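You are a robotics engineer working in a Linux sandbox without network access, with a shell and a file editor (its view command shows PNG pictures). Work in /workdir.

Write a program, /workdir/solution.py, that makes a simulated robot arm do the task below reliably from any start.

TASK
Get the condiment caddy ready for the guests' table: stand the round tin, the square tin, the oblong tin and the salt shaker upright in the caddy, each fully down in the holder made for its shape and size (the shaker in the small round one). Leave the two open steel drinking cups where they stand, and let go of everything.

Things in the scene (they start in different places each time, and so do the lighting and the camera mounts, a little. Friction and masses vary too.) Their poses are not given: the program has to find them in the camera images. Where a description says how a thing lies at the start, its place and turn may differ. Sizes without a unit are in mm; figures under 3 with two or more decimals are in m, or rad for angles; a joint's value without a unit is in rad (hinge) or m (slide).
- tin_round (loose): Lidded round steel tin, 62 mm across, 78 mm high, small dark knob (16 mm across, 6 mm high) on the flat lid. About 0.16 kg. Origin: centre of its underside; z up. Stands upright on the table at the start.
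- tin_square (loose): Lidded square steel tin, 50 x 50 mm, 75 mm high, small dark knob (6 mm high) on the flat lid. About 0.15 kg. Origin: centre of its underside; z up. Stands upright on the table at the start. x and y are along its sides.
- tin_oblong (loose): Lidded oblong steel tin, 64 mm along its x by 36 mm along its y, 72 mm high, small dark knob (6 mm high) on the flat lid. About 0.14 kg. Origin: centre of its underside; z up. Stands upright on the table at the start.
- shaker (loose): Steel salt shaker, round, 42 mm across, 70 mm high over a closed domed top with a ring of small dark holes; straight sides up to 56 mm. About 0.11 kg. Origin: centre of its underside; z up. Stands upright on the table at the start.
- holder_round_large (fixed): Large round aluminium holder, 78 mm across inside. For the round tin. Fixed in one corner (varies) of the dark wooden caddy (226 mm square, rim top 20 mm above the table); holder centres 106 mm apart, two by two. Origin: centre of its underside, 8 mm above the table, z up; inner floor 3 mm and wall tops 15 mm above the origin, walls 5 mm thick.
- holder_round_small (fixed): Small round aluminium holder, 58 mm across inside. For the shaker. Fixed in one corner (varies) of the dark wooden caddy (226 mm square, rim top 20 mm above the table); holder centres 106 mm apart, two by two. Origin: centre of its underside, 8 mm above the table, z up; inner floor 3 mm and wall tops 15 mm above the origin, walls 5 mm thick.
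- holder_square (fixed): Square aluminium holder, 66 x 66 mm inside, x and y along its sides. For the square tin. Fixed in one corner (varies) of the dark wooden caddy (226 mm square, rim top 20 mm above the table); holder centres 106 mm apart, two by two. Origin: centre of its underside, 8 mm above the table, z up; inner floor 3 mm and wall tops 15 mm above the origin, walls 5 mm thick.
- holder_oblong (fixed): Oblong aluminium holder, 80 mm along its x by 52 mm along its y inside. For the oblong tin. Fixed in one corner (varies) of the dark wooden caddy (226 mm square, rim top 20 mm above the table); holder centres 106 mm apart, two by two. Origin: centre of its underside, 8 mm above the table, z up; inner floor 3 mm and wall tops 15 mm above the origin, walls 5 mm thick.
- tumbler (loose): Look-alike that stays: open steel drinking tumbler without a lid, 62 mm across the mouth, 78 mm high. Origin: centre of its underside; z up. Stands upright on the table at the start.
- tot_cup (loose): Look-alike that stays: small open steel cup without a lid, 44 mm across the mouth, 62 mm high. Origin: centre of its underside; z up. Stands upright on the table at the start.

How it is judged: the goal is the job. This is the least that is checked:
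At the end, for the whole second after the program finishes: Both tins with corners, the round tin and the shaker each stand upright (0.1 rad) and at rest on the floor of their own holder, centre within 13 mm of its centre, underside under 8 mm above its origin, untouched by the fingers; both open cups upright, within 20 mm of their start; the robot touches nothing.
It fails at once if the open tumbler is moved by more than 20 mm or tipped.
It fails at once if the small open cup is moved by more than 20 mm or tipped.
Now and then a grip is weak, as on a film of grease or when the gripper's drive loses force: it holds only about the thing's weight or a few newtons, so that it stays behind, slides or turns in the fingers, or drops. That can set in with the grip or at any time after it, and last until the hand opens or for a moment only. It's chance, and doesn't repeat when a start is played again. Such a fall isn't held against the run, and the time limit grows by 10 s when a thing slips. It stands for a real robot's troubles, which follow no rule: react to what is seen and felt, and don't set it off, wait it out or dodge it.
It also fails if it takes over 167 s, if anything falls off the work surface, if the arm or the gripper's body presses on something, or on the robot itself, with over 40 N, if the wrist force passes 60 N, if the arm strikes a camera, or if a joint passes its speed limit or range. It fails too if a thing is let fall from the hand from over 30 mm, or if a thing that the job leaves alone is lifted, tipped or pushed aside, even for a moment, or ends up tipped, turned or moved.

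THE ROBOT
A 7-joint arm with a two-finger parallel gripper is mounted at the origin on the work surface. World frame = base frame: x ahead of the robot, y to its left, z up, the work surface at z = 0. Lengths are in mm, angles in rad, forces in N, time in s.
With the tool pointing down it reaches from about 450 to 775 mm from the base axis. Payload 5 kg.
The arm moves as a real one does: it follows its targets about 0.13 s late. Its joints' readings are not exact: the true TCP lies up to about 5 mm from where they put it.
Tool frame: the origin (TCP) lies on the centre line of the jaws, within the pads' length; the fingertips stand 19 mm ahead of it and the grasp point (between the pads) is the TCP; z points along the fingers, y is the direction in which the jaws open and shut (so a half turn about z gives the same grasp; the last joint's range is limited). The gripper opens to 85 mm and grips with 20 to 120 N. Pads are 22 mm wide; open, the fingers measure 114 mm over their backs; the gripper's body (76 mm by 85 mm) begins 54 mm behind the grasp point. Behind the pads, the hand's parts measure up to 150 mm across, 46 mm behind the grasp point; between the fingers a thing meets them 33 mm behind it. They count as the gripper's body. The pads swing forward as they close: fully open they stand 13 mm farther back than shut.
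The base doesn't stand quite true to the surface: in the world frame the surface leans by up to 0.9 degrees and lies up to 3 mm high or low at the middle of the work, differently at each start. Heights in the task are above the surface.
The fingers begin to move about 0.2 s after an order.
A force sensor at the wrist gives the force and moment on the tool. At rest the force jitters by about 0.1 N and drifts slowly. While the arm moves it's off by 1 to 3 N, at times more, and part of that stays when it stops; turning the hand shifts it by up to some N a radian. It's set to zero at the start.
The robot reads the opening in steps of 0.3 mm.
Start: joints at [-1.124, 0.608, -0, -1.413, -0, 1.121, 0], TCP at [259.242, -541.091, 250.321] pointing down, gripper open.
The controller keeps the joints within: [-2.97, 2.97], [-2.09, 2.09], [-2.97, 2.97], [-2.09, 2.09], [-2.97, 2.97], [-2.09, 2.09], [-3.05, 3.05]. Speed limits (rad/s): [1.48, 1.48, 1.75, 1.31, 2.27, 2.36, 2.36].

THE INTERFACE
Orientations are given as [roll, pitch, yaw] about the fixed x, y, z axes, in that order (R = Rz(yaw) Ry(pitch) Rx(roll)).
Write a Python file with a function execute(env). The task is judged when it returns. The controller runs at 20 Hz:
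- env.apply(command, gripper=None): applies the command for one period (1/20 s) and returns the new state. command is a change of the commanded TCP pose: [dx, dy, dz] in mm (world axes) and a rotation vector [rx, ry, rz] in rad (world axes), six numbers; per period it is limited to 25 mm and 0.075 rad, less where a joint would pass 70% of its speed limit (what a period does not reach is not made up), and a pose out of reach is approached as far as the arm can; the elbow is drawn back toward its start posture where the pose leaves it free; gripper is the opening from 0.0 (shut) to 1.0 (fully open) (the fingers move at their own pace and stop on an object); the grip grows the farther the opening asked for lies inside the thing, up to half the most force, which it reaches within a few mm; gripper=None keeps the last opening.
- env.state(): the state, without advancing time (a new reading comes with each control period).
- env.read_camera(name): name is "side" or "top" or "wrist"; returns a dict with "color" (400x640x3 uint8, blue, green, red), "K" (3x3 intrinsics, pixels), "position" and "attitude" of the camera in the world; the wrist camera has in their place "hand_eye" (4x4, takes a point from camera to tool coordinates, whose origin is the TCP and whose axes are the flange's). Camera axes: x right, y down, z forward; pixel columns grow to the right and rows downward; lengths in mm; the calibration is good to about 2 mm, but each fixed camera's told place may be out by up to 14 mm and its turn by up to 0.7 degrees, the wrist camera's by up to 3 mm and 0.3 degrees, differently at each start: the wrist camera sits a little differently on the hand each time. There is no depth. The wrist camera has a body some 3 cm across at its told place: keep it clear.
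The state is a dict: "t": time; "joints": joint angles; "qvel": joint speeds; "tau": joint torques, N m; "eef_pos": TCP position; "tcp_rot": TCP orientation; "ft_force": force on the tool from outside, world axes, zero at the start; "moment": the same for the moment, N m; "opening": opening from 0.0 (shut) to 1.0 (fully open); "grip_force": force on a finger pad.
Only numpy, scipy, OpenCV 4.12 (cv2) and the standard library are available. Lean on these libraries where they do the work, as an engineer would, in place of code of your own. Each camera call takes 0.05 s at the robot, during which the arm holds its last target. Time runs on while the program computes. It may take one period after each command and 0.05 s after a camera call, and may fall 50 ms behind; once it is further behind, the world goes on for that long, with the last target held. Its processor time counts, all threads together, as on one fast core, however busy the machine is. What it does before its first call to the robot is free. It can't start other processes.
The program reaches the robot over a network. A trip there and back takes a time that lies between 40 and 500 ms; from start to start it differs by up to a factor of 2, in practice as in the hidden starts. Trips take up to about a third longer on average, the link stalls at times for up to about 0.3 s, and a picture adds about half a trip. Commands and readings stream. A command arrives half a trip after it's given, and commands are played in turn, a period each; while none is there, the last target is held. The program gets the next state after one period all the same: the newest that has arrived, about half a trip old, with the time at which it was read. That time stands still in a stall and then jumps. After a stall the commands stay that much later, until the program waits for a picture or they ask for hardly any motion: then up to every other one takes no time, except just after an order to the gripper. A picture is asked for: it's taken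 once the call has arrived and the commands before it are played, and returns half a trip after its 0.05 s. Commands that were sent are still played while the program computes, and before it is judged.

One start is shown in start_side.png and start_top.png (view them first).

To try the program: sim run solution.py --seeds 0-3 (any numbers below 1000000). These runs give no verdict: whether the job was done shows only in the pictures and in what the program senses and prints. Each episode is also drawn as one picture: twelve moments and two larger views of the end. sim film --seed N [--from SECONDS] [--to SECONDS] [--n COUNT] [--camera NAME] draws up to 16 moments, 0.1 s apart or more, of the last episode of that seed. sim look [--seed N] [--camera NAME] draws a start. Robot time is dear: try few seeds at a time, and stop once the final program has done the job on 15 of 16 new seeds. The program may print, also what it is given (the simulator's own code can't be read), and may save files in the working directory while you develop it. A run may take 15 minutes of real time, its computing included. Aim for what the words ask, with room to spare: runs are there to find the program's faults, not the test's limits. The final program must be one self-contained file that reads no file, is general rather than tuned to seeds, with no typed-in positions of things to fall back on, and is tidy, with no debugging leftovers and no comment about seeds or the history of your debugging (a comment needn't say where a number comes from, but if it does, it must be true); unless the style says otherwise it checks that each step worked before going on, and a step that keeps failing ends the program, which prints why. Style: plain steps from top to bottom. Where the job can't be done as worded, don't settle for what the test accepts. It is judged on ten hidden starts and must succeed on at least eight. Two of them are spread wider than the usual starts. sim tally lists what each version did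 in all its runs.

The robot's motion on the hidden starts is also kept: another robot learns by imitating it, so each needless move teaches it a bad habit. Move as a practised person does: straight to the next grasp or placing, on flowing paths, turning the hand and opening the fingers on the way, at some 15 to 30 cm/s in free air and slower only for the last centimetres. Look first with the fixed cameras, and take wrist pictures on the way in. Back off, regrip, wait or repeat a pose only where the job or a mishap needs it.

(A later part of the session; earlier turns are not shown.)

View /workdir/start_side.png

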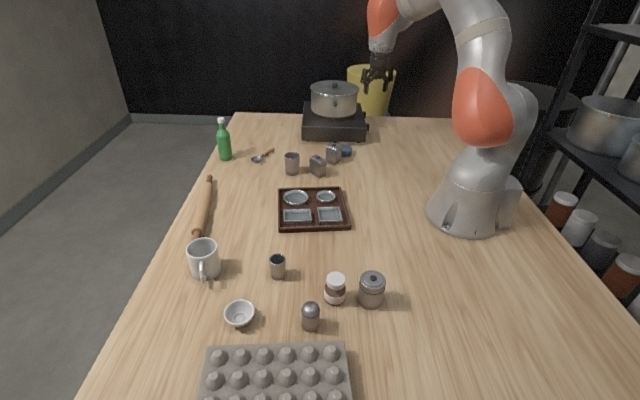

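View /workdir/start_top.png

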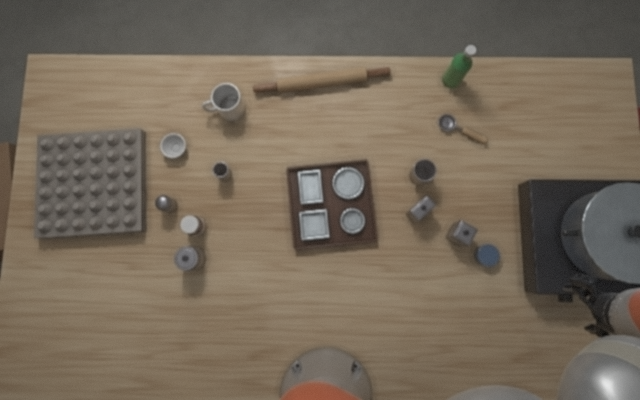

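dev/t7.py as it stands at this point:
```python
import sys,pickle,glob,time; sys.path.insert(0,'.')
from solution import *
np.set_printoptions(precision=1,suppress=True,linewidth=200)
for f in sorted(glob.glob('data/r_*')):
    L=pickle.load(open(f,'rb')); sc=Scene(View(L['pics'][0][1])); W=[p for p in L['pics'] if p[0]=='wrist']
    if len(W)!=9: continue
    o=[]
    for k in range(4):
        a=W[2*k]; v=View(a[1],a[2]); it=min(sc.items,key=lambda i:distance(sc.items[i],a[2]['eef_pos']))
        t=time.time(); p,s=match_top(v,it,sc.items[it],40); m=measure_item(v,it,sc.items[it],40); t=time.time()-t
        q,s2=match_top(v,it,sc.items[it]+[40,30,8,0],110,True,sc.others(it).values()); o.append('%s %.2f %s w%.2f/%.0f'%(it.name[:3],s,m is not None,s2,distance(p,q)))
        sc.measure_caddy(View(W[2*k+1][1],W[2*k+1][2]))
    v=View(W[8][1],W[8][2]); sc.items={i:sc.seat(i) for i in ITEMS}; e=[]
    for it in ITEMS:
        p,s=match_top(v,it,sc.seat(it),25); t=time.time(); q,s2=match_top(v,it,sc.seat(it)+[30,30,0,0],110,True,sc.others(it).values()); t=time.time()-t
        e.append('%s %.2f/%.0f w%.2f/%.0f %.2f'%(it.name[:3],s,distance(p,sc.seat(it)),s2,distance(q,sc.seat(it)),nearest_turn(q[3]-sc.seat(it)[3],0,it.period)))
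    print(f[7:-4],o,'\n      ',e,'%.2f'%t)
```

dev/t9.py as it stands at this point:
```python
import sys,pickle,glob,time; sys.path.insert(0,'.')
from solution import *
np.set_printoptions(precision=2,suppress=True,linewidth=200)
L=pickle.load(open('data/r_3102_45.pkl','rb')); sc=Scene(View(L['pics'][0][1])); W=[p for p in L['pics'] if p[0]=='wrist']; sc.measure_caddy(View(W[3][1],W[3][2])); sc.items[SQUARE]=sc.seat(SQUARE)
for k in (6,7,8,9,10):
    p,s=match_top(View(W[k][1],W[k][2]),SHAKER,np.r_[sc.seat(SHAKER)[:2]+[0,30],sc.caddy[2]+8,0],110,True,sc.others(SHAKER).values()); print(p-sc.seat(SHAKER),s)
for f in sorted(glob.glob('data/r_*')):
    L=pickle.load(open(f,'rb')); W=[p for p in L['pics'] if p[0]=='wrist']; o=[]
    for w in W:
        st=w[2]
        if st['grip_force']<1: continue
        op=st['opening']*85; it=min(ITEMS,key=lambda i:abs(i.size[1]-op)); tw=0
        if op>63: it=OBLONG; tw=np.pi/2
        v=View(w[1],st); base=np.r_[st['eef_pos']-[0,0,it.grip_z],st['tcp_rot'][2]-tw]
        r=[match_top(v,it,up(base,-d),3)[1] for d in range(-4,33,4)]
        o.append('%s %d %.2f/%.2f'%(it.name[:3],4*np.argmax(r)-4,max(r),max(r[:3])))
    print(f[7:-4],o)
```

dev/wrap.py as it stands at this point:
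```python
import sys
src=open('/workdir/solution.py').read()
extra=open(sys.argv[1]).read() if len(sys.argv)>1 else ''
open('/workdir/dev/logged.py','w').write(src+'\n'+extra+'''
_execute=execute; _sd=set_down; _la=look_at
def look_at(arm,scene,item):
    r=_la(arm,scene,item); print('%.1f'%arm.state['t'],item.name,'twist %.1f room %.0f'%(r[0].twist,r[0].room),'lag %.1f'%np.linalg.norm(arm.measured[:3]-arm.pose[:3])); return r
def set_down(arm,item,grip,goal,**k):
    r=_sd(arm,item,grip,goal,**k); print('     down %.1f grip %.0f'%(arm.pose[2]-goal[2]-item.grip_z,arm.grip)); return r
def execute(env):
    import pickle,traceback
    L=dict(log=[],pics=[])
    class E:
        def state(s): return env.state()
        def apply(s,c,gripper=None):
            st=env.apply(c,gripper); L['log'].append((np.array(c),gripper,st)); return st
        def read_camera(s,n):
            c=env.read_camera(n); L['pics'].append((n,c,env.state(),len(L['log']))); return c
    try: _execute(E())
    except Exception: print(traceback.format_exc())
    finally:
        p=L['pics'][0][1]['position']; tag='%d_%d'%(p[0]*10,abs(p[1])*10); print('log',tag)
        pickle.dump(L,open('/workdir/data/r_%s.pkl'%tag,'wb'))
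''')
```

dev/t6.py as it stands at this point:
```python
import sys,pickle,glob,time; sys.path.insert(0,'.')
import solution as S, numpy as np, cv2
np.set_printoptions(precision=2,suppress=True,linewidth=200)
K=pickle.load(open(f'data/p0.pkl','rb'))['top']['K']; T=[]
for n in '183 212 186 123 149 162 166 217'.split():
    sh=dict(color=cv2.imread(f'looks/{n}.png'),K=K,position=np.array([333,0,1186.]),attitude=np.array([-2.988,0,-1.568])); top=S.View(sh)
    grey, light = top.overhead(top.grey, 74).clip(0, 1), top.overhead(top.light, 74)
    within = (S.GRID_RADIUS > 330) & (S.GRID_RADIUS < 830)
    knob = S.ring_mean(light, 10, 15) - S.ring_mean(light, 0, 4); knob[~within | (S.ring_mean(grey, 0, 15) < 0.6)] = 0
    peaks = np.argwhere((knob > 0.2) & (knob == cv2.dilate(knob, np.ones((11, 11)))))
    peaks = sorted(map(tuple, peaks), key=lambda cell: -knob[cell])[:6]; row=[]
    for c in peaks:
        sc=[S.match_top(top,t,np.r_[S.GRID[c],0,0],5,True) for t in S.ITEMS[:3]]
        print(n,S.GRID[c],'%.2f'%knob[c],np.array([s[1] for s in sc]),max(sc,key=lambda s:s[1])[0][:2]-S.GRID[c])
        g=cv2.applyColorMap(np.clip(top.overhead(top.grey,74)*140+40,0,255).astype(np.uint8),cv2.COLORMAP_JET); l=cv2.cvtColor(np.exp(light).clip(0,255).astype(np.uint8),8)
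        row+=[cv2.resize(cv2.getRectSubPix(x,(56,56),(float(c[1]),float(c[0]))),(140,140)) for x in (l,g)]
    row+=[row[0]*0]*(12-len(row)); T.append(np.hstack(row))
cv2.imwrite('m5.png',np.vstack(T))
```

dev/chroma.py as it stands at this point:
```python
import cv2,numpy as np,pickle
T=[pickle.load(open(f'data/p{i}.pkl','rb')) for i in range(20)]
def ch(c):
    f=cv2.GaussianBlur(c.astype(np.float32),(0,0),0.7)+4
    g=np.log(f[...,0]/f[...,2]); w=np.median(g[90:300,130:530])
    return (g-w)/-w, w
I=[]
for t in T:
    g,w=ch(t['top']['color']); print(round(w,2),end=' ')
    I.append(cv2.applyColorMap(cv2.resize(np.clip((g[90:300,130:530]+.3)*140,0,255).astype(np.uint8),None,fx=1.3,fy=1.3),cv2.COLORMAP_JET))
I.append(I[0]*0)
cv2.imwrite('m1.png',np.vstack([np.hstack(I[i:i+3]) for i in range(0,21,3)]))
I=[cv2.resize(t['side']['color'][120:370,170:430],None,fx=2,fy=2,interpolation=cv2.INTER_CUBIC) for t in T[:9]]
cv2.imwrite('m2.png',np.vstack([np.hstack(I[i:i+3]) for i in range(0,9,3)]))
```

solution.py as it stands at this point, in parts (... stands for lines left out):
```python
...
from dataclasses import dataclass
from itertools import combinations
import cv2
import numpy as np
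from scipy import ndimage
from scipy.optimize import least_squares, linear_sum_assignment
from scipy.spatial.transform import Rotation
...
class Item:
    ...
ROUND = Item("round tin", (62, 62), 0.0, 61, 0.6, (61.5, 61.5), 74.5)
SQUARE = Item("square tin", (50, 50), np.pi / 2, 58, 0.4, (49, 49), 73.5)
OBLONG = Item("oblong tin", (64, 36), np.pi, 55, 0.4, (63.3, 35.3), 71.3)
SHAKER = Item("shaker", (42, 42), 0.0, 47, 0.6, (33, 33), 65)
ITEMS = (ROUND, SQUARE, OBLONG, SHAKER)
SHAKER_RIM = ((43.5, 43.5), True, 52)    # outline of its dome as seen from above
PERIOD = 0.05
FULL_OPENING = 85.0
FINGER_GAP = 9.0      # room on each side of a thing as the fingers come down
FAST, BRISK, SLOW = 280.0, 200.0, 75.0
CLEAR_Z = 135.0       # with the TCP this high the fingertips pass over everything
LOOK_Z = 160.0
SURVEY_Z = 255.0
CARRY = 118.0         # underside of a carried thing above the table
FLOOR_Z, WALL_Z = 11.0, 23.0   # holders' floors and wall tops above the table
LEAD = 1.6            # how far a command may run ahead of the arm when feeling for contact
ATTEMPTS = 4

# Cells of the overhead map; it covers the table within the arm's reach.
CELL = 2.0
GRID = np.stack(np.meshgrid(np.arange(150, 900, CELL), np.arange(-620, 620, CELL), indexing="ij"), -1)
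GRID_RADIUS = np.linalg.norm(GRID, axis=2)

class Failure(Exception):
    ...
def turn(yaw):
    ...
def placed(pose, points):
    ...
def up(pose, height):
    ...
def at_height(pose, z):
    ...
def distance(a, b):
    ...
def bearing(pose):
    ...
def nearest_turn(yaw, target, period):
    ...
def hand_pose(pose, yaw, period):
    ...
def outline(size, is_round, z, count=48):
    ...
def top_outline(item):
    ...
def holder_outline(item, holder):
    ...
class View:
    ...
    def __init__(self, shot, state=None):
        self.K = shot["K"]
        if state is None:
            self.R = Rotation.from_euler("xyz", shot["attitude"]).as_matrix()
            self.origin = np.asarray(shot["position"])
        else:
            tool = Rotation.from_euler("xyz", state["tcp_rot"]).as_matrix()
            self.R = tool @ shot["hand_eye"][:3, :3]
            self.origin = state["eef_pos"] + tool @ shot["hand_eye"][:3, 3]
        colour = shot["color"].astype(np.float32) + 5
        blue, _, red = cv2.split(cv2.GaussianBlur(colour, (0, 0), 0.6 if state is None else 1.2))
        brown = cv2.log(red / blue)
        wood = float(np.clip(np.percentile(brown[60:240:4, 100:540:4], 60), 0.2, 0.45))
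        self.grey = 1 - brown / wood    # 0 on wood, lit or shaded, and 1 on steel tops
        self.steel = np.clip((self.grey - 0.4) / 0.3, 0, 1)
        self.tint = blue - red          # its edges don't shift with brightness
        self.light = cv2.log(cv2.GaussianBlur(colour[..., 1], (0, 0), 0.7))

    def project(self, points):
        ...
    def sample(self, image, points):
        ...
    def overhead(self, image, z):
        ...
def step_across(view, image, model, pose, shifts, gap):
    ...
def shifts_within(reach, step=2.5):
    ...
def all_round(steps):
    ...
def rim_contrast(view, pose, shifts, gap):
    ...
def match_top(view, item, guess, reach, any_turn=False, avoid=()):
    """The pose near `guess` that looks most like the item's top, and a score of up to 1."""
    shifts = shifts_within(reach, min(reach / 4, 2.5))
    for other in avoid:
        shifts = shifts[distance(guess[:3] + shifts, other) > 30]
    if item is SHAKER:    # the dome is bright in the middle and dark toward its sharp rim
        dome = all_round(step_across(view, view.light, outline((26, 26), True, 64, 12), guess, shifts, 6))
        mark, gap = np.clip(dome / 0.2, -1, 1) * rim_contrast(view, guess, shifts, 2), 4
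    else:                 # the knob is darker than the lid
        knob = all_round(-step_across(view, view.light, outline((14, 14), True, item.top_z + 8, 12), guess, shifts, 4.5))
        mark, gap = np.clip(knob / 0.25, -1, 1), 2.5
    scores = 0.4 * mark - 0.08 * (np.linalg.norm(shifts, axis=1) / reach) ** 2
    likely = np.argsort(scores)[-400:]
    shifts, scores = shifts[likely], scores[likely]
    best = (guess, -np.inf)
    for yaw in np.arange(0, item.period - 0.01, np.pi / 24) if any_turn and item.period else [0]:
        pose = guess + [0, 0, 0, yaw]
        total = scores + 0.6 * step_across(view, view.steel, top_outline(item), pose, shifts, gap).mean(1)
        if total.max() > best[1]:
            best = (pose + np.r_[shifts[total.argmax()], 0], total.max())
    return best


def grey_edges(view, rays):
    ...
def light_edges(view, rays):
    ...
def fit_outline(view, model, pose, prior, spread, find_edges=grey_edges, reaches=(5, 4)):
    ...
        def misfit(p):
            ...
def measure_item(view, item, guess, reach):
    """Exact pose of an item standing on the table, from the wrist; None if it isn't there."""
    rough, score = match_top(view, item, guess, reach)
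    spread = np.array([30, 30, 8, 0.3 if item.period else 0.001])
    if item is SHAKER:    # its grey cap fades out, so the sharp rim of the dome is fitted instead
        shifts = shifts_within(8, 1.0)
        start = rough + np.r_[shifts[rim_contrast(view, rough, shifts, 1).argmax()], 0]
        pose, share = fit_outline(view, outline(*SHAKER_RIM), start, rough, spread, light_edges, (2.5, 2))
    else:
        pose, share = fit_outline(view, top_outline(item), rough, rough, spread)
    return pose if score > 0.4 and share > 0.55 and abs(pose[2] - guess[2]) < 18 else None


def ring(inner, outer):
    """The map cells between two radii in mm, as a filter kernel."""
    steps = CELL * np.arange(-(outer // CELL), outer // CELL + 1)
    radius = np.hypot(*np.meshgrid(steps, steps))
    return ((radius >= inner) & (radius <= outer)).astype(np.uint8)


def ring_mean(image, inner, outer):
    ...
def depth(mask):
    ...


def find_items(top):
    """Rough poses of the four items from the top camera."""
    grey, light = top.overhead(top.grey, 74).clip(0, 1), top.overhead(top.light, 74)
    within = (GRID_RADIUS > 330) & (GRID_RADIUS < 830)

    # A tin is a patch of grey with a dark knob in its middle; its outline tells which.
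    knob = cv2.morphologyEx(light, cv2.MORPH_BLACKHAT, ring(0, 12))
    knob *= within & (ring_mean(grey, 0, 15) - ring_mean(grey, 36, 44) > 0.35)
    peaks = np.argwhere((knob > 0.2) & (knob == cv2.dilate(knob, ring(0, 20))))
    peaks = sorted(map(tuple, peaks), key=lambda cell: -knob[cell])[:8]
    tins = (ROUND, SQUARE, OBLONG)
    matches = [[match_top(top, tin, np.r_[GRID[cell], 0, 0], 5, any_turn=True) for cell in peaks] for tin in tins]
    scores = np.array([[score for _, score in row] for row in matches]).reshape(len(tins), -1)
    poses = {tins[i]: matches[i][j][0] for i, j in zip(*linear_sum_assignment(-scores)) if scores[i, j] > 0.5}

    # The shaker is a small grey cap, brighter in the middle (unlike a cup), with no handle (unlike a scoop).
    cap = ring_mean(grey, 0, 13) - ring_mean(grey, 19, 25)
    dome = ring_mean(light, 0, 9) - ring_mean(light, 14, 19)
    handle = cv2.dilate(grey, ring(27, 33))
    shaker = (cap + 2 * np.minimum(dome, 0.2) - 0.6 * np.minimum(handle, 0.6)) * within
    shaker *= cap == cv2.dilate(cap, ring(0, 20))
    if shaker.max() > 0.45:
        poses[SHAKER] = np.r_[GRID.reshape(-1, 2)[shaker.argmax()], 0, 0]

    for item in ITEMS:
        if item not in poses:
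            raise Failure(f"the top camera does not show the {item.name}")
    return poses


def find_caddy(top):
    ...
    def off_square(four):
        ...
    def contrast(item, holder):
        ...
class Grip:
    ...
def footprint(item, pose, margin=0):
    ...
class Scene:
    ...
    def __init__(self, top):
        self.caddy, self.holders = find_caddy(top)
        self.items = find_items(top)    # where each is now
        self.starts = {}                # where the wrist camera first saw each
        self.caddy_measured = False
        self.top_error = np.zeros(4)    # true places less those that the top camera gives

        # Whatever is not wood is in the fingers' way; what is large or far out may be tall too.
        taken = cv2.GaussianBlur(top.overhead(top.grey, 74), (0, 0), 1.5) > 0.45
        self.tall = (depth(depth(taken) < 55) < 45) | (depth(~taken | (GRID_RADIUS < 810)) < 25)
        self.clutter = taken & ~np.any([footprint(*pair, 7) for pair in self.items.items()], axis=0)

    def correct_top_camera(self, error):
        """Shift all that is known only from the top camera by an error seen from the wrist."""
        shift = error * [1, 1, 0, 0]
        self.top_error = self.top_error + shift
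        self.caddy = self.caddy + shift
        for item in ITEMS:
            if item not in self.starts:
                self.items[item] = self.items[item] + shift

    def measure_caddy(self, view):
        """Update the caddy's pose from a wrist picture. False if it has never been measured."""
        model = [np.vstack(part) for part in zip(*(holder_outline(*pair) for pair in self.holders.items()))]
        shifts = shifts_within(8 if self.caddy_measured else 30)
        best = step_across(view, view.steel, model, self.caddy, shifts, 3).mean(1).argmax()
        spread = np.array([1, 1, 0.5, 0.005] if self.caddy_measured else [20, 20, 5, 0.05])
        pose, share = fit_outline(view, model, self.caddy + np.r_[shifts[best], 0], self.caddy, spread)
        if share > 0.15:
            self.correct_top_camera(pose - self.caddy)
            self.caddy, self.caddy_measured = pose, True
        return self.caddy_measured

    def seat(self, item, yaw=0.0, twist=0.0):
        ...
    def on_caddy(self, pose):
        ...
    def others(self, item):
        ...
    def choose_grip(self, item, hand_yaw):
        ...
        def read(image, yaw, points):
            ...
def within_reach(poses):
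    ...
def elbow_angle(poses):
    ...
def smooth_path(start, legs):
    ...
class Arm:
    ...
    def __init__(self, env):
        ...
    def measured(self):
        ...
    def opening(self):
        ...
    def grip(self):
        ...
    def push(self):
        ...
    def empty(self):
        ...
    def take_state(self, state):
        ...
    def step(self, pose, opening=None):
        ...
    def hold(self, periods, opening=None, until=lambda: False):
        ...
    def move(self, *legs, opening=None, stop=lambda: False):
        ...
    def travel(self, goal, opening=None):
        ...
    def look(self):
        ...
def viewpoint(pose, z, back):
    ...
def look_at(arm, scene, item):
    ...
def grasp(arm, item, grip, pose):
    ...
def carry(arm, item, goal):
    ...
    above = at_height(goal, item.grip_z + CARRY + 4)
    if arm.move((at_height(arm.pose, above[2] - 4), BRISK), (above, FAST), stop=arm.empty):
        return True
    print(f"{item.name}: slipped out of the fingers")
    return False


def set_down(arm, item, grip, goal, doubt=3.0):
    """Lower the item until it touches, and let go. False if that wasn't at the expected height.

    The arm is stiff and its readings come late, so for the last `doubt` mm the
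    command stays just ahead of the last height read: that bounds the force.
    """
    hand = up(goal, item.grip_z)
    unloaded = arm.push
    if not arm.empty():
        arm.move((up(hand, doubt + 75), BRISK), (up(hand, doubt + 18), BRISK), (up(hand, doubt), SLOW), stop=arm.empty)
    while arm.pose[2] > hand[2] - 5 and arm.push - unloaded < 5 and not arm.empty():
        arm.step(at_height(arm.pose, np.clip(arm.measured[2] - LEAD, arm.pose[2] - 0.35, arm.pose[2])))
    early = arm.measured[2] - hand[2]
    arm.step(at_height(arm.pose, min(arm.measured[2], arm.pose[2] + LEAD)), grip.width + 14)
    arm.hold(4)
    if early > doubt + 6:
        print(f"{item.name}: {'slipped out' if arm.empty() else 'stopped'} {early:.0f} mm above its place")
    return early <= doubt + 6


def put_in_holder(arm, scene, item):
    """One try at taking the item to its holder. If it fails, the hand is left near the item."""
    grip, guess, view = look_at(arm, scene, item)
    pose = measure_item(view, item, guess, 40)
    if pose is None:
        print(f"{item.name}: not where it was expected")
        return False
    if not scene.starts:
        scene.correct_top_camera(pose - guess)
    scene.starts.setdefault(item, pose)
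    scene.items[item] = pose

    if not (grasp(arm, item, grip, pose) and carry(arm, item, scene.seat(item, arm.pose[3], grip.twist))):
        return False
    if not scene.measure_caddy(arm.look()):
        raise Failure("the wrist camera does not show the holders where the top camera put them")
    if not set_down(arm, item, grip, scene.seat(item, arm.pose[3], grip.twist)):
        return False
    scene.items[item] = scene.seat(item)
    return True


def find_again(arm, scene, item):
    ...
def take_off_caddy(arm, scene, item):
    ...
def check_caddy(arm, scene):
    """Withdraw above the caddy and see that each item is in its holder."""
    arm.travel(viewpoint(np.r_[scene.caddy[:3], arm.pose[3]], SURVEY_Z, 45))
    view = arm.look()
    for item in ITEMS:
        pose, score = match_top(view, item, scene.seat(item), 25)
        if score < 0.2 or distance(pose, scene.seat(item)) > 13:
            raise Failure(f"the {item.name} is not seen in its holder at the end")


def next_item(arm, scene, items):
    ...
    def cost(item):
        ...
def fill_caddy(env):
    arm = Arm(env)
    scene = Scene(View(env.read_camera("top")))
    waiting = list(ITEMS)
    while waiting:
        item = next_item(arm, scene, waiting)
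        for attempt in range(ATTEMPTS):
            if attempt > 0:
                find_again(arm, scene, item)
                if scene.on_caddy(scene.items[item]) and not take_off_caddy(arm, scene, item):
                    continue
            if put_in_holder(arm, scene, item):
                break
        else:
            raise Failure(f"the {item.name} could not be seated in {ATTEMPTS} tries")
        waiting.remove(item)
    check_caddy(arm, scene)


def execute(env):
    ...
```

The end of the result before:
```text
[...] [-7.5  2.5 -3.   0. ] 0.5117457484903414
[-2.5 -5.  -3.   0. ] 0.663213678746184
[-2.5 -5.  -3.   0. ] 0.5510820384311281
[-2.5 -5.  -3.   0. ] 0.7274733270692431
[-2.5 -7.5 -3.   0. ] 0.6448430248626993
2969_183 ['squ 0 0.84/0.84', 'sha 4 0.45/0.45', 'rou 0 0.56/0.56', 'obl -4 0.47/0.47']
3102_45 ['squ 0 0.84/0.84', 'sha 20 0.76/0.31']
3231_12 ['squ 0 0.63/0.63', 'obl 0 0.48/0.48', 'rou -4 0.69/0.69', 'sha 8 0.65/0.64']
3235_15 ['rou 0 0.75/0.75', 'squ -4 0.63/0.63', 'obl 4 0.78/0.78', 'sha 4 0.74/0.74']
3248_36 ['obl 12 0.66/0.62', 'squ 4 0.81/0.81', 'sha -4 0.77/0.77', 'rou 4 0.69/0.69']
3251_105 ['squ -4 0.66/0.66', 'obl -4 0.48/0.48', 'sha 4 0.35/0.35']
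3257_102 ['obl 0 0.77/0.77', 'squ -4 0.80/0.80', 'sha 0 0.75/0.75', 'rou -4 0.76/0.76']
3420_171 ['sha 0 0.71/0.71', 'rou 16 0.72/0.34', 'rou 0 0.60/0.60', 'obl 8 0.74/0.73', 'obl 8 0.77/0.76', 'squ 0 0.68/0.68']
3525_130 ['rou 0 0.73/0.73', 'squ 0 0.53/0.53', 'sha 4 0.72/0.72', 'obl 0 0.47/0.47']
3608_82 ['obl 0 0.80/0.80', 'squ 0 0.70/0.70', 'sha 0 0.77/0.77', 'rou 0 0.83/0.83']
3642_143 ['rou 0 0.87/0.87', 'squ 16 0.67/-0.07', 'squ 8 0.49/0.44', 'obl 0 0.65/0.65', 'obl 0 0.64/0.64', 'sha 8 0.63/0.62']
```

```bash
cd /workdir; python3 - <<'E'
s=open('dev/t6.py').read()
s=s.replace("183 212 186 123 149 162 166 217","202 217 121 214 103 212 122 100")
a=s.index("    knob = S.ring_mean"); b=s.index("    peaks = sorted")
s=s[:a]+"""    knob = cv2.morphologyEx(light, cv2.MORPH_BLACKHAT, S.ring(0, 12))
    knob *= within & (S.ring_mean(grey, 0, 15) - S.ring_mean(grey, 36, 44) > 0.35)
    peaks = np.argwhere((knob > 0.2) & (knob == cv2.dilate(knob, S.ring(0, 20))))
"""+s[b:]
open('dev/t6.py','w').write(s)
E
python3 dev/t6.py
```

View /workdir/m5.png

```text
202 [ 432. -296.] 0.65 [0.62 0.86 0.56] [0.  2.5]
202 [ 512. -218.] 0.63 [0.89 0.57 0.65] [-1.25  1.25]
202 [470. 418.] 0.63 [0.49 0.52 0.57] [ 1.25 -1.25]
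202 [ 720. -304.] 0.44 [0.45 0.46 0.51] [0. 0.]
202 [ 738. -278.] 0.41 [0.44 0.44 0.47] [0.   1.25]
202 [504. 276.] 0.39 [0.3  0.3  0.42] [-1.25 -3.75]
217 [394. 332.] 0.48 [0.41 0.42 0.44] [-1.25  0.  ]
217 [428. 256.] 0.47 [0.44 0.4  0.54] [0. 0.]
217 [570. 292.] 0.46 [0.77 0.61 0.6 ] [ 0. -5.]
217 [ 720. -344.] 0.40 [0.35 0.36 0.42] [0.   1.25]
217 [652. 234.] 0.38 [0.47 0.52 0.59] [ 0.   -1.25]
217 [ 718. -372.] 0.34 [0.34 0.36 0.47] [-2.5   1.25]
121 [ 570. -288.] 0.48 [0.53 0.64 0.54] [-1.25  3.75]
121 [598. -30.] 0.48 [0.4  0.45 0.49] [-2.5  0. ]
121 [478. 208.] 0.45 [0.44 0.5  0.45] [0.   1.25]
121 [ 446. -448.] 0.44 [0.57 0.56 0.74] [0.   1.25]
121 [ 370. -374.] 0.44 [0.64 0.67 0.54] [1.25 2.5 ]
121 [496. -54.] 0.37 [0.33 0.36 0.42] [-1.25 -1.25]
214 [ 512. -430.] 0.68 [0.9  0.56 0.67] [0.   1.25]
214 [ 698. -354.] 0.49 [0.38 0.39 0.44] [1.25 0.  ]
214 [ 528. -220.] 0.47 [0.4  0.48 0.52] [0.   1.25]
214 [ 516. -112.] 0.45 [0.42 0.45 0.52] [0.  2.5]
214 [386. 350.] 0.44 [0.52 0.63 0.55] [ 0.   -3.75]
214 [520. 364.] 0.43 [0.49 0.53 0.63] [ 1.25 -2.5 ]
103 [ 638. -350.] 0.72 [0.57 0.75 0.56] [-2.5  2.5]
103 [ 594. -250.] 0.68 [0.55 0.54 0.87] [-1.25  1.25]
103 [464. 432.] 0.59 [0.64 0.64 0.55] [-1.25 -2.5 ]
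103 [376. 340.] 0.52 [0.43 0.5  0.45] [0. 0.]
103 [ 738. -334.] 0.49 [0.43 0.46 0.47] [0. 0.]
103 [352. 416.] 0.32 [0.3  0.32 0.34] [-1.25 -1.25]
212 [500. 310.] 0.69 [0.72 0.75 0.61] [-1.25 -1.25]
212 [ 716. -358.] 0.45 [0.43 0.45 0.47] [0. 0.]
212 [ 442. -368.] 0.44 [0.74 0.65 0.58] [-1.25  3.75]
212 [476. 114.] 0.42 [0.39 0.42 0.48] [-1.25 -2.5 ]
212 [ 602. -198.] 0.40 [0.37 0.43 0.4 ] [-1.25  0.  ]
212 [ 688. -380.] 0.37 [0.28 0.3  0.35] [-1.25  2.5 ]
122 [528. 312.] 0.54 [0.63 0.86 0.56] [ 0.  -2.5]
122 [600. 260.] 0.43 [0.5  0.52 0.57] [-1.25 -1.25]
122 [ 604. -346.] 0.41 [0.57 0.57 0.7 ] [0.   1.25]
122 [ 420. -234.] 0.38 [0.7  0.66 0.55] [0.  2.5]
122 [398. 244.] 0.33 [0.38 0.43 0.41] [1.25 0.  ]
122 [ 722. -338.] 0.31 [0.27 0.27 0.35] [-1.25  1.25]
100 [498. 266.] 0.47 [0.73 0.64 0.55] [-2.5 -2.5]
100 [592. 232.] 0.46 [0.57 0.68 0.57] [-3.75 -2.5 ]
100 [ 726. -328.] 0.40 [0.38 0.37 0.49] [-2.5   1.25]
100 [564. 420.] 0.39 [0.51 0.56 0.65] [-1.25  0.  ]
100 [ 538. -318.] 0.39 [0.39 0.44 0.41] [ 1.25 -1.25]
100 [ 562. -300.] 0.39 [0.38 0.4  0.42] [0.  2.5]
```

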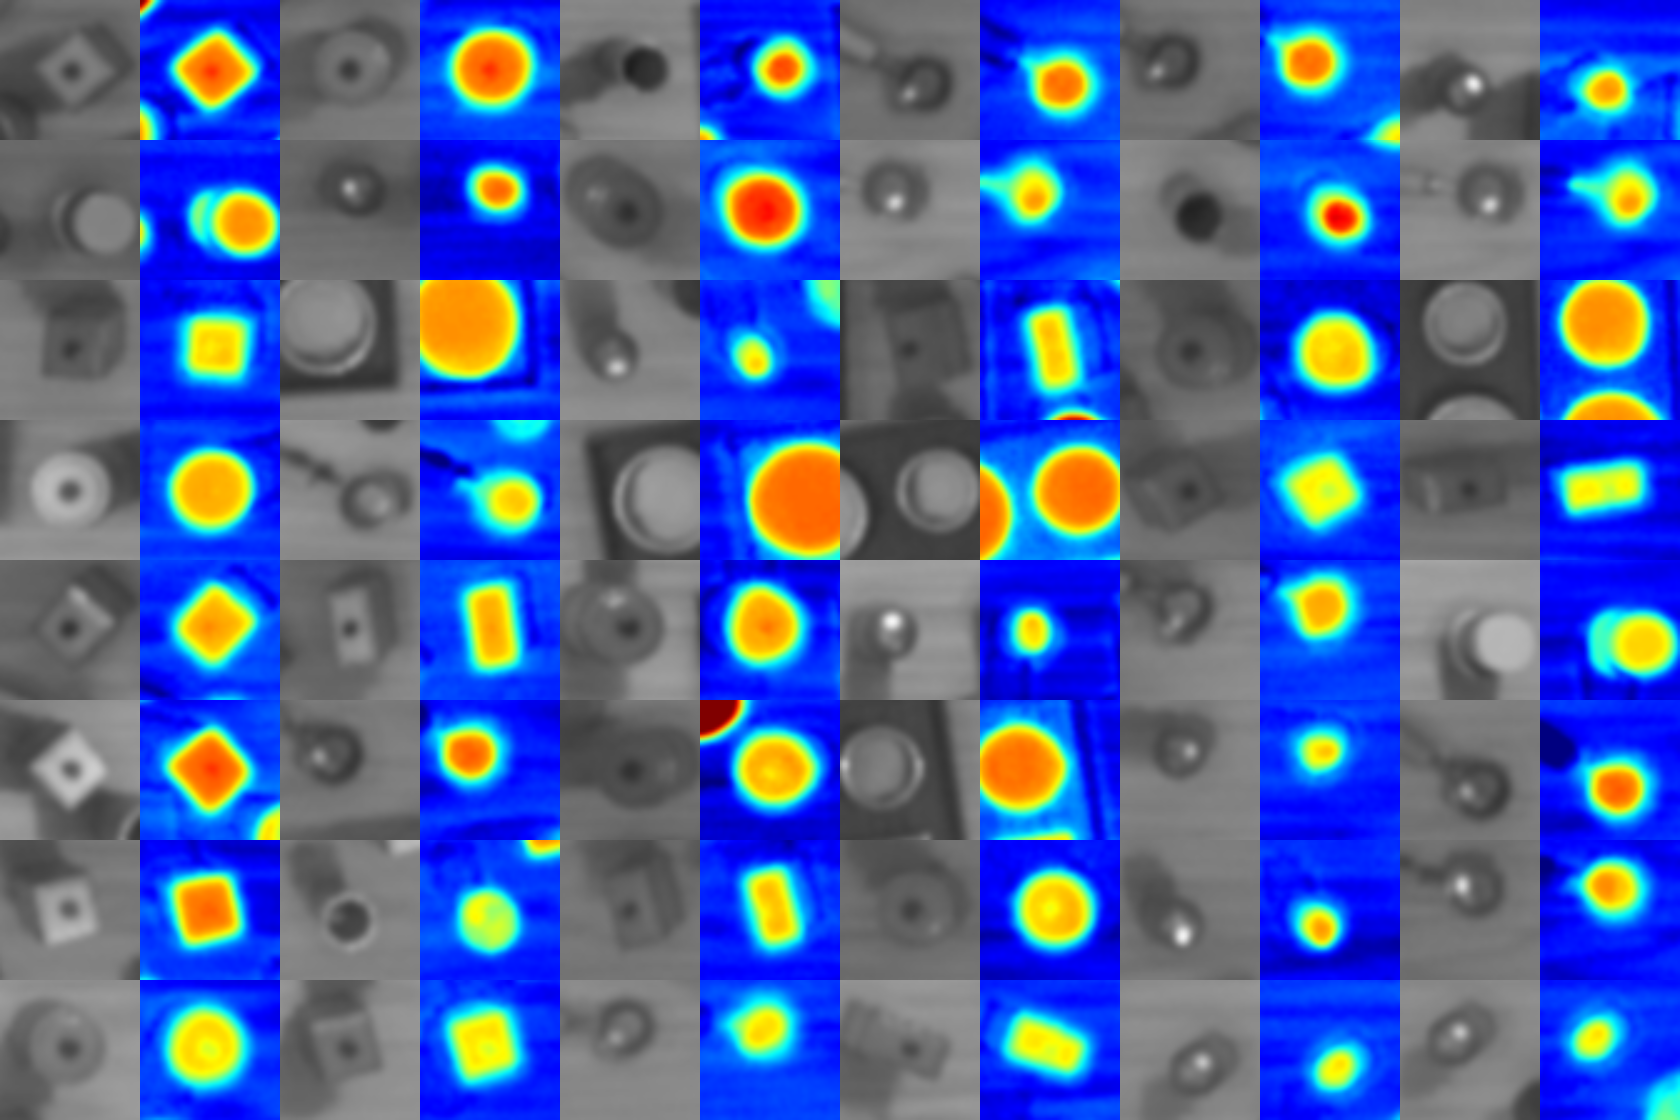

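```bash
cd /workdir; (for s in $(seq 220 279); do f=$(sim look --seed $s --camera top | awk '{print $2}'); mv $f looks/$s.png; done); python3 - <<'E'
s=open('solution.py').read()
s=s.replace('''        self.steel = np.clip((self.grey - 0.4) / 0.3, 0, 1)
''','''        nearby = cv2.dilate(cv2.blur(self.grey, (3, 3)), np.ones((9, 9))).clip(0.75, 1.25)
        self.steel = np.clip((self.grey / nearby - 0.4) / 0.25, 0, 1)    # 0 or 1, changing at the edge of a top
''')
a=s.index("    # A tin is a patch"); b=s.index("    tins = (ROUND")
s=s[:a]+'''    # A tin is a patch of grey with a dark knob in its middle; its outline tells which.
    patch = (ring_mean(grey, 0, 30) - ring_mean(grey, 38, 44)) * within
    peaks = np.argwhere((patch > 0.25) & (patch == cv2.dilate(patch, ring(0, 24))))
    peaks = sorted(map(tuple, peaks), key=lambda cell: -patch[cell])[:16]
'''+s[b:]
s=s.replace("0, 0], 5, any_turn","0, 0], 8, any_turn").replace("min(reach / 4, 2.5)","min(reach / 5, 2.5)")
open('solution.py','w').write(s)
E
cat > dev/t10.py <<'E'
import sys,pickle,glob,time; sys.path.insert(0,'.'); sys.path.insert(0,'dev')
import solution as S, v2, numpy as np, cv2
np.set_printoptions(precision=2,suppress=True,linewidth=200)
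shots=[(f'p{i}',pickle.load(open(f'data/p{i}.pkl','rb'))['top']) for i in range(20)]
K=shots[0][1]['K']
shots+=[(f[6:-4],dict(color=cv2.imread(f),K=K,position=np.array([333,0,1186.]),attitude=np.array([-2.988,0,-1.568]))) for f in sorted(glob.glob('looks/*'))]
lsa=S.linear_sum_assignment; M=[]
def spy(c):
    r=lsa(c); best=c[r].sum(); m=[]
    for i,j in zip(*r):
        d=c.copy(); d[i,j]=9; m.append(d[lsa(d)].sum()-best)
    M.append(np.r_[-c[r],m,c.shape[1]]); return r
S.linear_sum_assignment=spy; T={i:[] for i in S.ITEMS}
for n,sh in shots:
    v=S.View(sh); t=time.time()
    try: f=S.find_items(v)
    except S.Failure as e: print(n,e); continue
    t=time.time()-t; g,_=v2.find_items(v2.View(sh),v2.ITEMS); g={i.name:p for i,p in g.items()}
    d=[S.distance(f[i],g[i.name]) if i.name in g else 999 for i in S.ITEMS]; a=[S.nearest_turn(f[i][3]-g[i.name][3],0,i.period) if i.name in g else 0 for i in S.ITEMS]
    if max(d)>6 or max(np.abs(a))>.2 or M[-1][3:6].min()<.12: print(n,np.array(d),np.array(a),M[-1])
    for i in S.ITEMS: T[i].append(cv2.resize(cv2.getRectSubPix(sh['color'],(36,36),tuple(v.project(S.up(f[i],74)[:3]))),(64,64)))
print(np.percentile(M,[0,5,50,100],axis=0),t)
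I=sum([T[i]+[T[i][0]*0]*(-len(T[i])%25) for i in S.ITEMS],[])
cv2.imwrite('m5.png',np.vstack([np.hstack(I[i:i+25]) for i in range(0,len(I),25)]))
E
python3 dev/t10.py
```

View /workdir/m5.png

```text
124 [2.11 0.09 0.77 1.79] [ 0.   -0.01  0.01  0.  ] [ 0.72  0.77  0.86  0.06  0.26  0.25 16.  ]
167 [0.73 0.65 0.81 1.73] [0.   0.04 0.04 0.  ] [ 0.72  0.9   0.88  0.04  0.41  0.26 16.  ]
268 [0.88 0.8  0.37 1.84] [0.   0.04 0.06 0.  ] [ 0.73  0.89  0.85  0.11  0.4   0.3  16.  ]
[[ 0.63  0.71  0.71  0.04  0.23  0.2  16.  ]
 [ 0.77  0.79  0.79  0.21  0.29  0.28 16.  ]
 [ 0.89  0.87  0.86  0.36  0.42  0.41 16.  ]
 [ 0.94  0.93  0.93  0.55  0.61  0.58 16.  ]] 0.228684663772583
```

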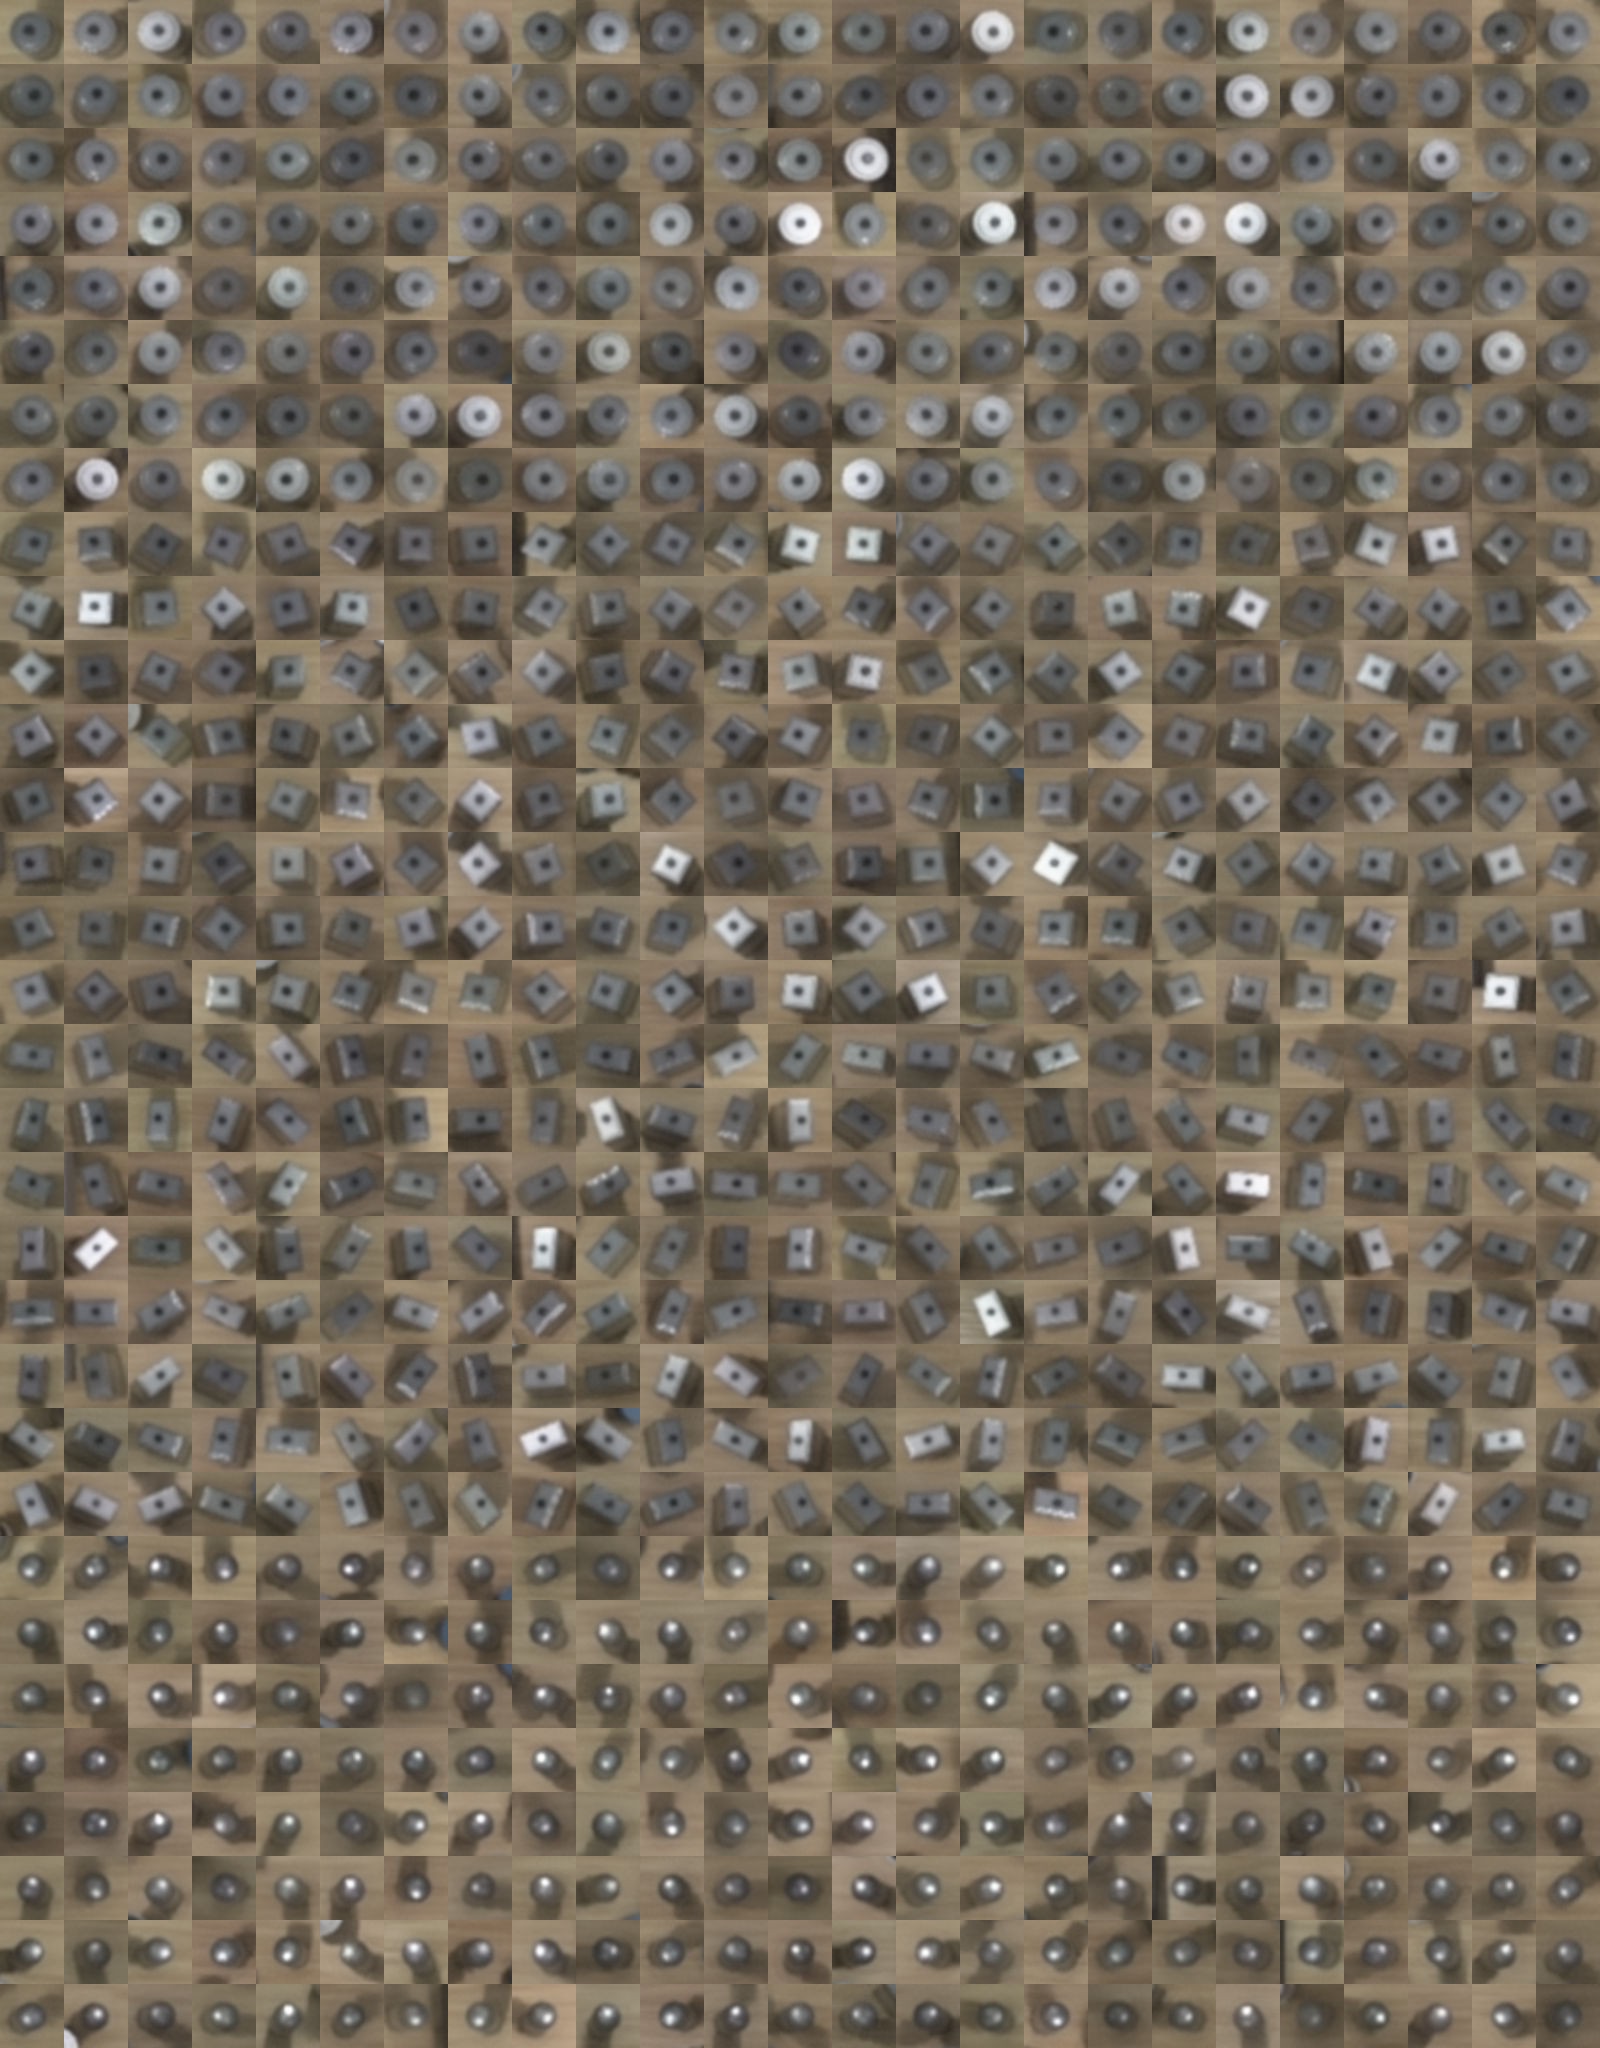

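```bash
cd /workdir; python3 - <<'E'
s=open('solution.py').read()
s=s.replace("np.clip(knob / 0.25, -1, 1)","np.clip(knob / 0.33, -1, 1)").replace("-patch[cell])[:16]","-patch[cell])[:20]").replace("score > 0.4 and share","score > 0.5 and share")
s=s.replace('''        self.starts = {}                # where the wrist camera first saw each
''','''        self.starts = dict(self.items)
        self.seen = set()               # the items that the wrist camera has measured
''').replace('''            if item not in self.starts:
                self.items[item] = self.items[item] + shift''','''            if item not in self.seen:
                self.items[item] = self.starts[item] = self.items[item] + shift''')
s=s.replace('''    if not scene.starts:
        scene.correct_top_camera(pose - guess)
    scene.starts.setdefault(item, pose)
    scene.items[item] = pose
''','''    scene.note_item(item, pose)
''')
s=s.replace('''    def measure_caddy(self''','''    def note_item(self, item, pose):
        """Record a pose measured from the wrist."""
        if not self.seen:
            self.correct_top_camera(pose - self.items[item])
        if item not in self.seen:
            self.starts[item] = pose
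        self.seen.add(item)
        self.items[item] = pose

    def measure_caddy(self''')
s=s.replace('''    if not scene.measure_caddy(arm.look()):
        raise Failure("the wrist camera does not show the holders where the top camera put them")
    if not set_down(arm, item, grip, scene.seat(item, arm.pose[3], grip.twist)):
''','''    view = arm.look()
    if not scene.measure_caddy(view):
        raise Failure("the wrist camera does not show the holders where the top camera put them")
    slide = measure_slide(view, item, arm.measured - [0, 0, item.grip_z, grip.twist])
    if not set_down(arm, item, grip, scene.seat(item, arm.pose[3], grip.twist), doubt=slide + 3 if slide else 3):
''').replace("doubt=slide + 3 if slide else 3","doubt=3 + slide")
s=s.replace('''def ring(inner''','''def measure_slide(view, item, pose):
    """At most how far a held item has slid down in the fingers from `pose`; 0 if it hasn't."""
    slides = np.arange(-4, 33, 4)
    scores = [match_top(view, item, up(pose, -slide), 3)[1] for slide in slides]
    return slides[np.argmax(scores)] + 3 if max(scores) > max(scores[:3]) + 0.15 else 0


def ring(inner''')
s=s.replace('''            if attempt > 0:
                find_again(arm, scene, item)
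''','''            stayed_behind = attempt == 1 and item in scene.seen and distance(arm.measured, scene.items[item]) < 20
            if attempt > 0 and not stayed_behind:
                find_again(arm, scene, item)
''')
s=s.replace("goal, doubt=3.0)","goal, doubt)").replace("ATTEMPTS = 4","ATTEMPTS = 5")
open('solution.py','w').write(s)
E
python3 dev/t10.py; python3 dev/t7.py | tail -4; python3 dev/t9.py | cut -c1-170; python3 dev/wrap.py dev/f1.py; sim run dev/logged.py --seeds 11-13
```

```text
167 [0.73 0.65 0.81 1.73] [0.   0.04 0.04 0.  ] [ 0.72  0.9   0.88  0.11  0.43  0.32 20.  ]
[[ 0.63  0.71  0.66  0.11  0.25  0.25 17.  ]
 [ 0.77  0.78  0.77  0.25  0.3   0.3  18.  ]
 [ 0.89  0.87  0.86  0.38  0.45  0.44 19.5 ]
 [ 0.94  0.93  0.93  0.55  0.62  0.59 20.  ]] 0.2786996364593506
3525_130 ['rou 0.96 True w0.98/4', 'squ 1.00 True w0.93/2', 'sha 0.71 True w0.73/2', 'obl 1.00 True w0.94/2'] 
       ['rou 0.66/0 w0.65/0 0.00', 'squ 0.70/4 w0.69/4 0.00', 'obl 0.70/4 w0.68/4 0.00', 'sha 0.53/6 w0.53/6 0.00'] 0.03
3608_82 ['obl 0.99 True w0.97/4', 'squ 1.00 True w0.98/2', 'sha 0.85 True w0.86/2', 'rou 0.90 True w0.98/0'] 
       ['rou 0.67/0 w0.66/0 0.00', 'squ 0.70/4 w0.69/4 0.00', 'obl 0.70/2 w0.69/4 0.00', 'sha 0.63/5 w0.62/5 0.00'] 0.03
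[-10.   0.  -3.   0.] 0.5101476316363358
[-2.5 -5.  -3.   0. ] 0.6352396990346514
[-2.5 -5.  -3.   0. ] 0.5378151471900545
[-2.5 -5.  -3.   0. ] 0.6936499561357103
[-2.5 -7.5 -3.   0. ] 0.6259743400940225
2969_183 ['squ 0 0.83/0.83', 'sha 4 0.42/0.42', 'rou 0 0.54/0.54', 'obl 4 0.46/0.46']
3102_45 ['squ 0 0.83/0.83', 'sha 20 0.67/0.29']
3231_12 ['squ 0 0.60/0.60', 'obl 0 0.47/0.47', 'rou -4 0.66/0.66', 'sha 4 0.57/0.57']
3235_15 ['rou 0 0.72/0.72', 'squ 4 0.52/0.52', 'obl 4 0.70/0.70', 'sha 4 0.59/0.59']
3248_36 ['obl 8 0.68/0.66', 'squ 4 0.80/0.80', 'sha -4 0.73/0.73', 'rou 0 0.69/0.69']
3251_105 ['squ -4 0.59/0.59', 'obl -4 0.40/0.40', 'sha 4 0.25/0.25']
3257_102 ['obl 0 0.66/0.66', 'squ -4 0.76/0.76', 'sha 0 0.70/0.70', 'rou -4 0.70/0.70']
3420_171 ['sha 0 0.57/0.57', 'rou 16 0.66/0.25', 'rou 0 0.53/0.53', 'obl 8 0.67/0.65', 'obl 8 0.70/0.68', 'squ 0 0.56/0.56']
3525_130 ['rou 0 0.68/0.68', 'squ 0 0.51/0.51', 'sha 4 0.60/0.60', 'obl 0 0.47/0.47']
3608_82 ['obl -4 0.83/0.83', 'squ 4 0.66/0.66', 'sha 0 0.73/0.73', 'rou 0 0.80/0.80']
3642_143 ['rou 0 0.83/0.83', 'squ 16 0.56/-0.06', 'squ 8 0.45/0.36', 'obl 0 0.64/0.64', 'obl 0 0.63/0.63', 'sha 4 0.53/0.53']
seed 11: ran (60.65 s, 0.4 s of it while the program computed)
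  peaks (forces smoothed over 0.04 s; joint_speed as a share of its limit): {'wrist_N': 29.74, 'joint_speed': 0.52}
  printed:
    2.5 square tin twist 0.0 room 28 lag 0.1
       FAULT 1
    square tin: slipped out of the fingers
    6.0 square tin twist 0.0 room 26 lag 0.1
         down -0.3 grip 7
    15.4 shaker twist 0.0 room 40 lag 0.0
       FAULT 2
         down 13.2 grip 6
    25.4 oblong tin twist 0.0 room 90 lag 0.1
       FAULT 3
    oblong tin: slipped out 70 mm above its place
         down 70.1 grip 0
    35.0 oblong tin twist 0.0 room 8 lag 0.0
    oblong tin: bad grip (35.2 mm, 0.0 N)
    42.1 oblong tin twist 0.0 room 34 lag 0.0
    oblong tin: bad grip (35.2 mm, 1.3 N)
    49.2 oblong tin twist 0.0 room 4 lag 0.0
    oblong tin: bad grip (35.2 mm, 0.0 N)
    55.7 oblong tin twist 0.0 room 4 lag 0.1
    oblong tin: bad grip (35.2 mm, 0.0 N)
    Stopped: the oblong tin could not be seated in 5 tries.
    log 3102_45
seed 12: ran (87.47 s, 0.43 s of it while the program computed)
  peaks (forces smoothed over 0.04 s; joint_speed as a share of its limit): {'wrist_N': 26.04, 'joint_speed': 0.52}
  printed:
    2.6 square tin twist 0.0 room 30 lag 0.1
       FAULT 1
    square tin: slipped out of the fingers
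    6.4 square tin twist 0.0 room 28 lag 0.0
         down -0.2 grip 7
    16.2 oblong tin twist 0.0 room 64 lag 0.1
       FAULT 2
    oblong tin: stopped 11 mm above its place
         down 4.6 grip 12
    24.6 oblong tin twist 0.0 room 64 lag 0.1
         down 9.5 grip 9
    33.1 oblong tin twist 0.0 room 66 lag 0.0
         down -0.1 grip 9
    42.6 round tin twist 0.0 room 57 lag 0.0
       FAULT 3
    round tin: slipped out 39 mm above its place
         down 39.0 grip 0
    52.2 round tin twist 0.0 room 16 lag 0.1
         down 9.2 grip 26
    60.1 round tin twist 0.0 room 59 lag 0.1
         down 1.4 grip 7
    69.1 shaker twist 0.0 room 32 lag 0.1
       FAULT 4
    shaker: slipped out of the fingers
    76.9 shaker twist 0.0 room 17 lag 0.1
         down 0.9 grip 9
    All four stand in their holders.
    log 3183_230
seed 13: ran (54.0 s, 0.43 s of it while the program computed)
  peaks (forces smoothed over 0.04 s; joint_speed as a share of its limit): {'wrist_N': 15.41, 'joint_speed': 0.54}
  printed:
    2.8 round tin twist 0.0 room 14 lag 0.1
       FAULT 1
    round tin: slipped out of the fingers
    6.1 round tin twist 0.0 room 14 lag 0.1
         down 0.2 grip 7
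    15.8 oblong tin twist 0.0 room 65 lag 0.0
       FAULT 2
         down 13.7 grip 8
    27.1 shaker twist 0.0 room 70 lag 0.4
       FAULT 3
    shaker: slipped out 74 mm above its place
         down 74.0 grip 0
    36.5 shaker twist 0.0 room 84 lag 0.0
    shaker: slipped out of the fingers
    41.1 shaker twist 0.0 room 88 lag 0.2
    shaker: slipped out of the fingers
    45.7 shaker twist 0.0 room 88 lag 0.2
    shaker: slipped out of the fingers
    50.3 shaker twist 0.0 room 88 lag 0.2
    shaker: slipped out of the fingers
    Stopped: the shaker could not be seated in 5 tries.
    log 3591_20
seed 11 drawn, picture: /workdir/pics/film_41_11.png
seed 12 drawn, picture: /workdir/pics/film_41_12.png
seed 13 drawn, picture: /workdir/pics/film_41_13.png
3 run
```

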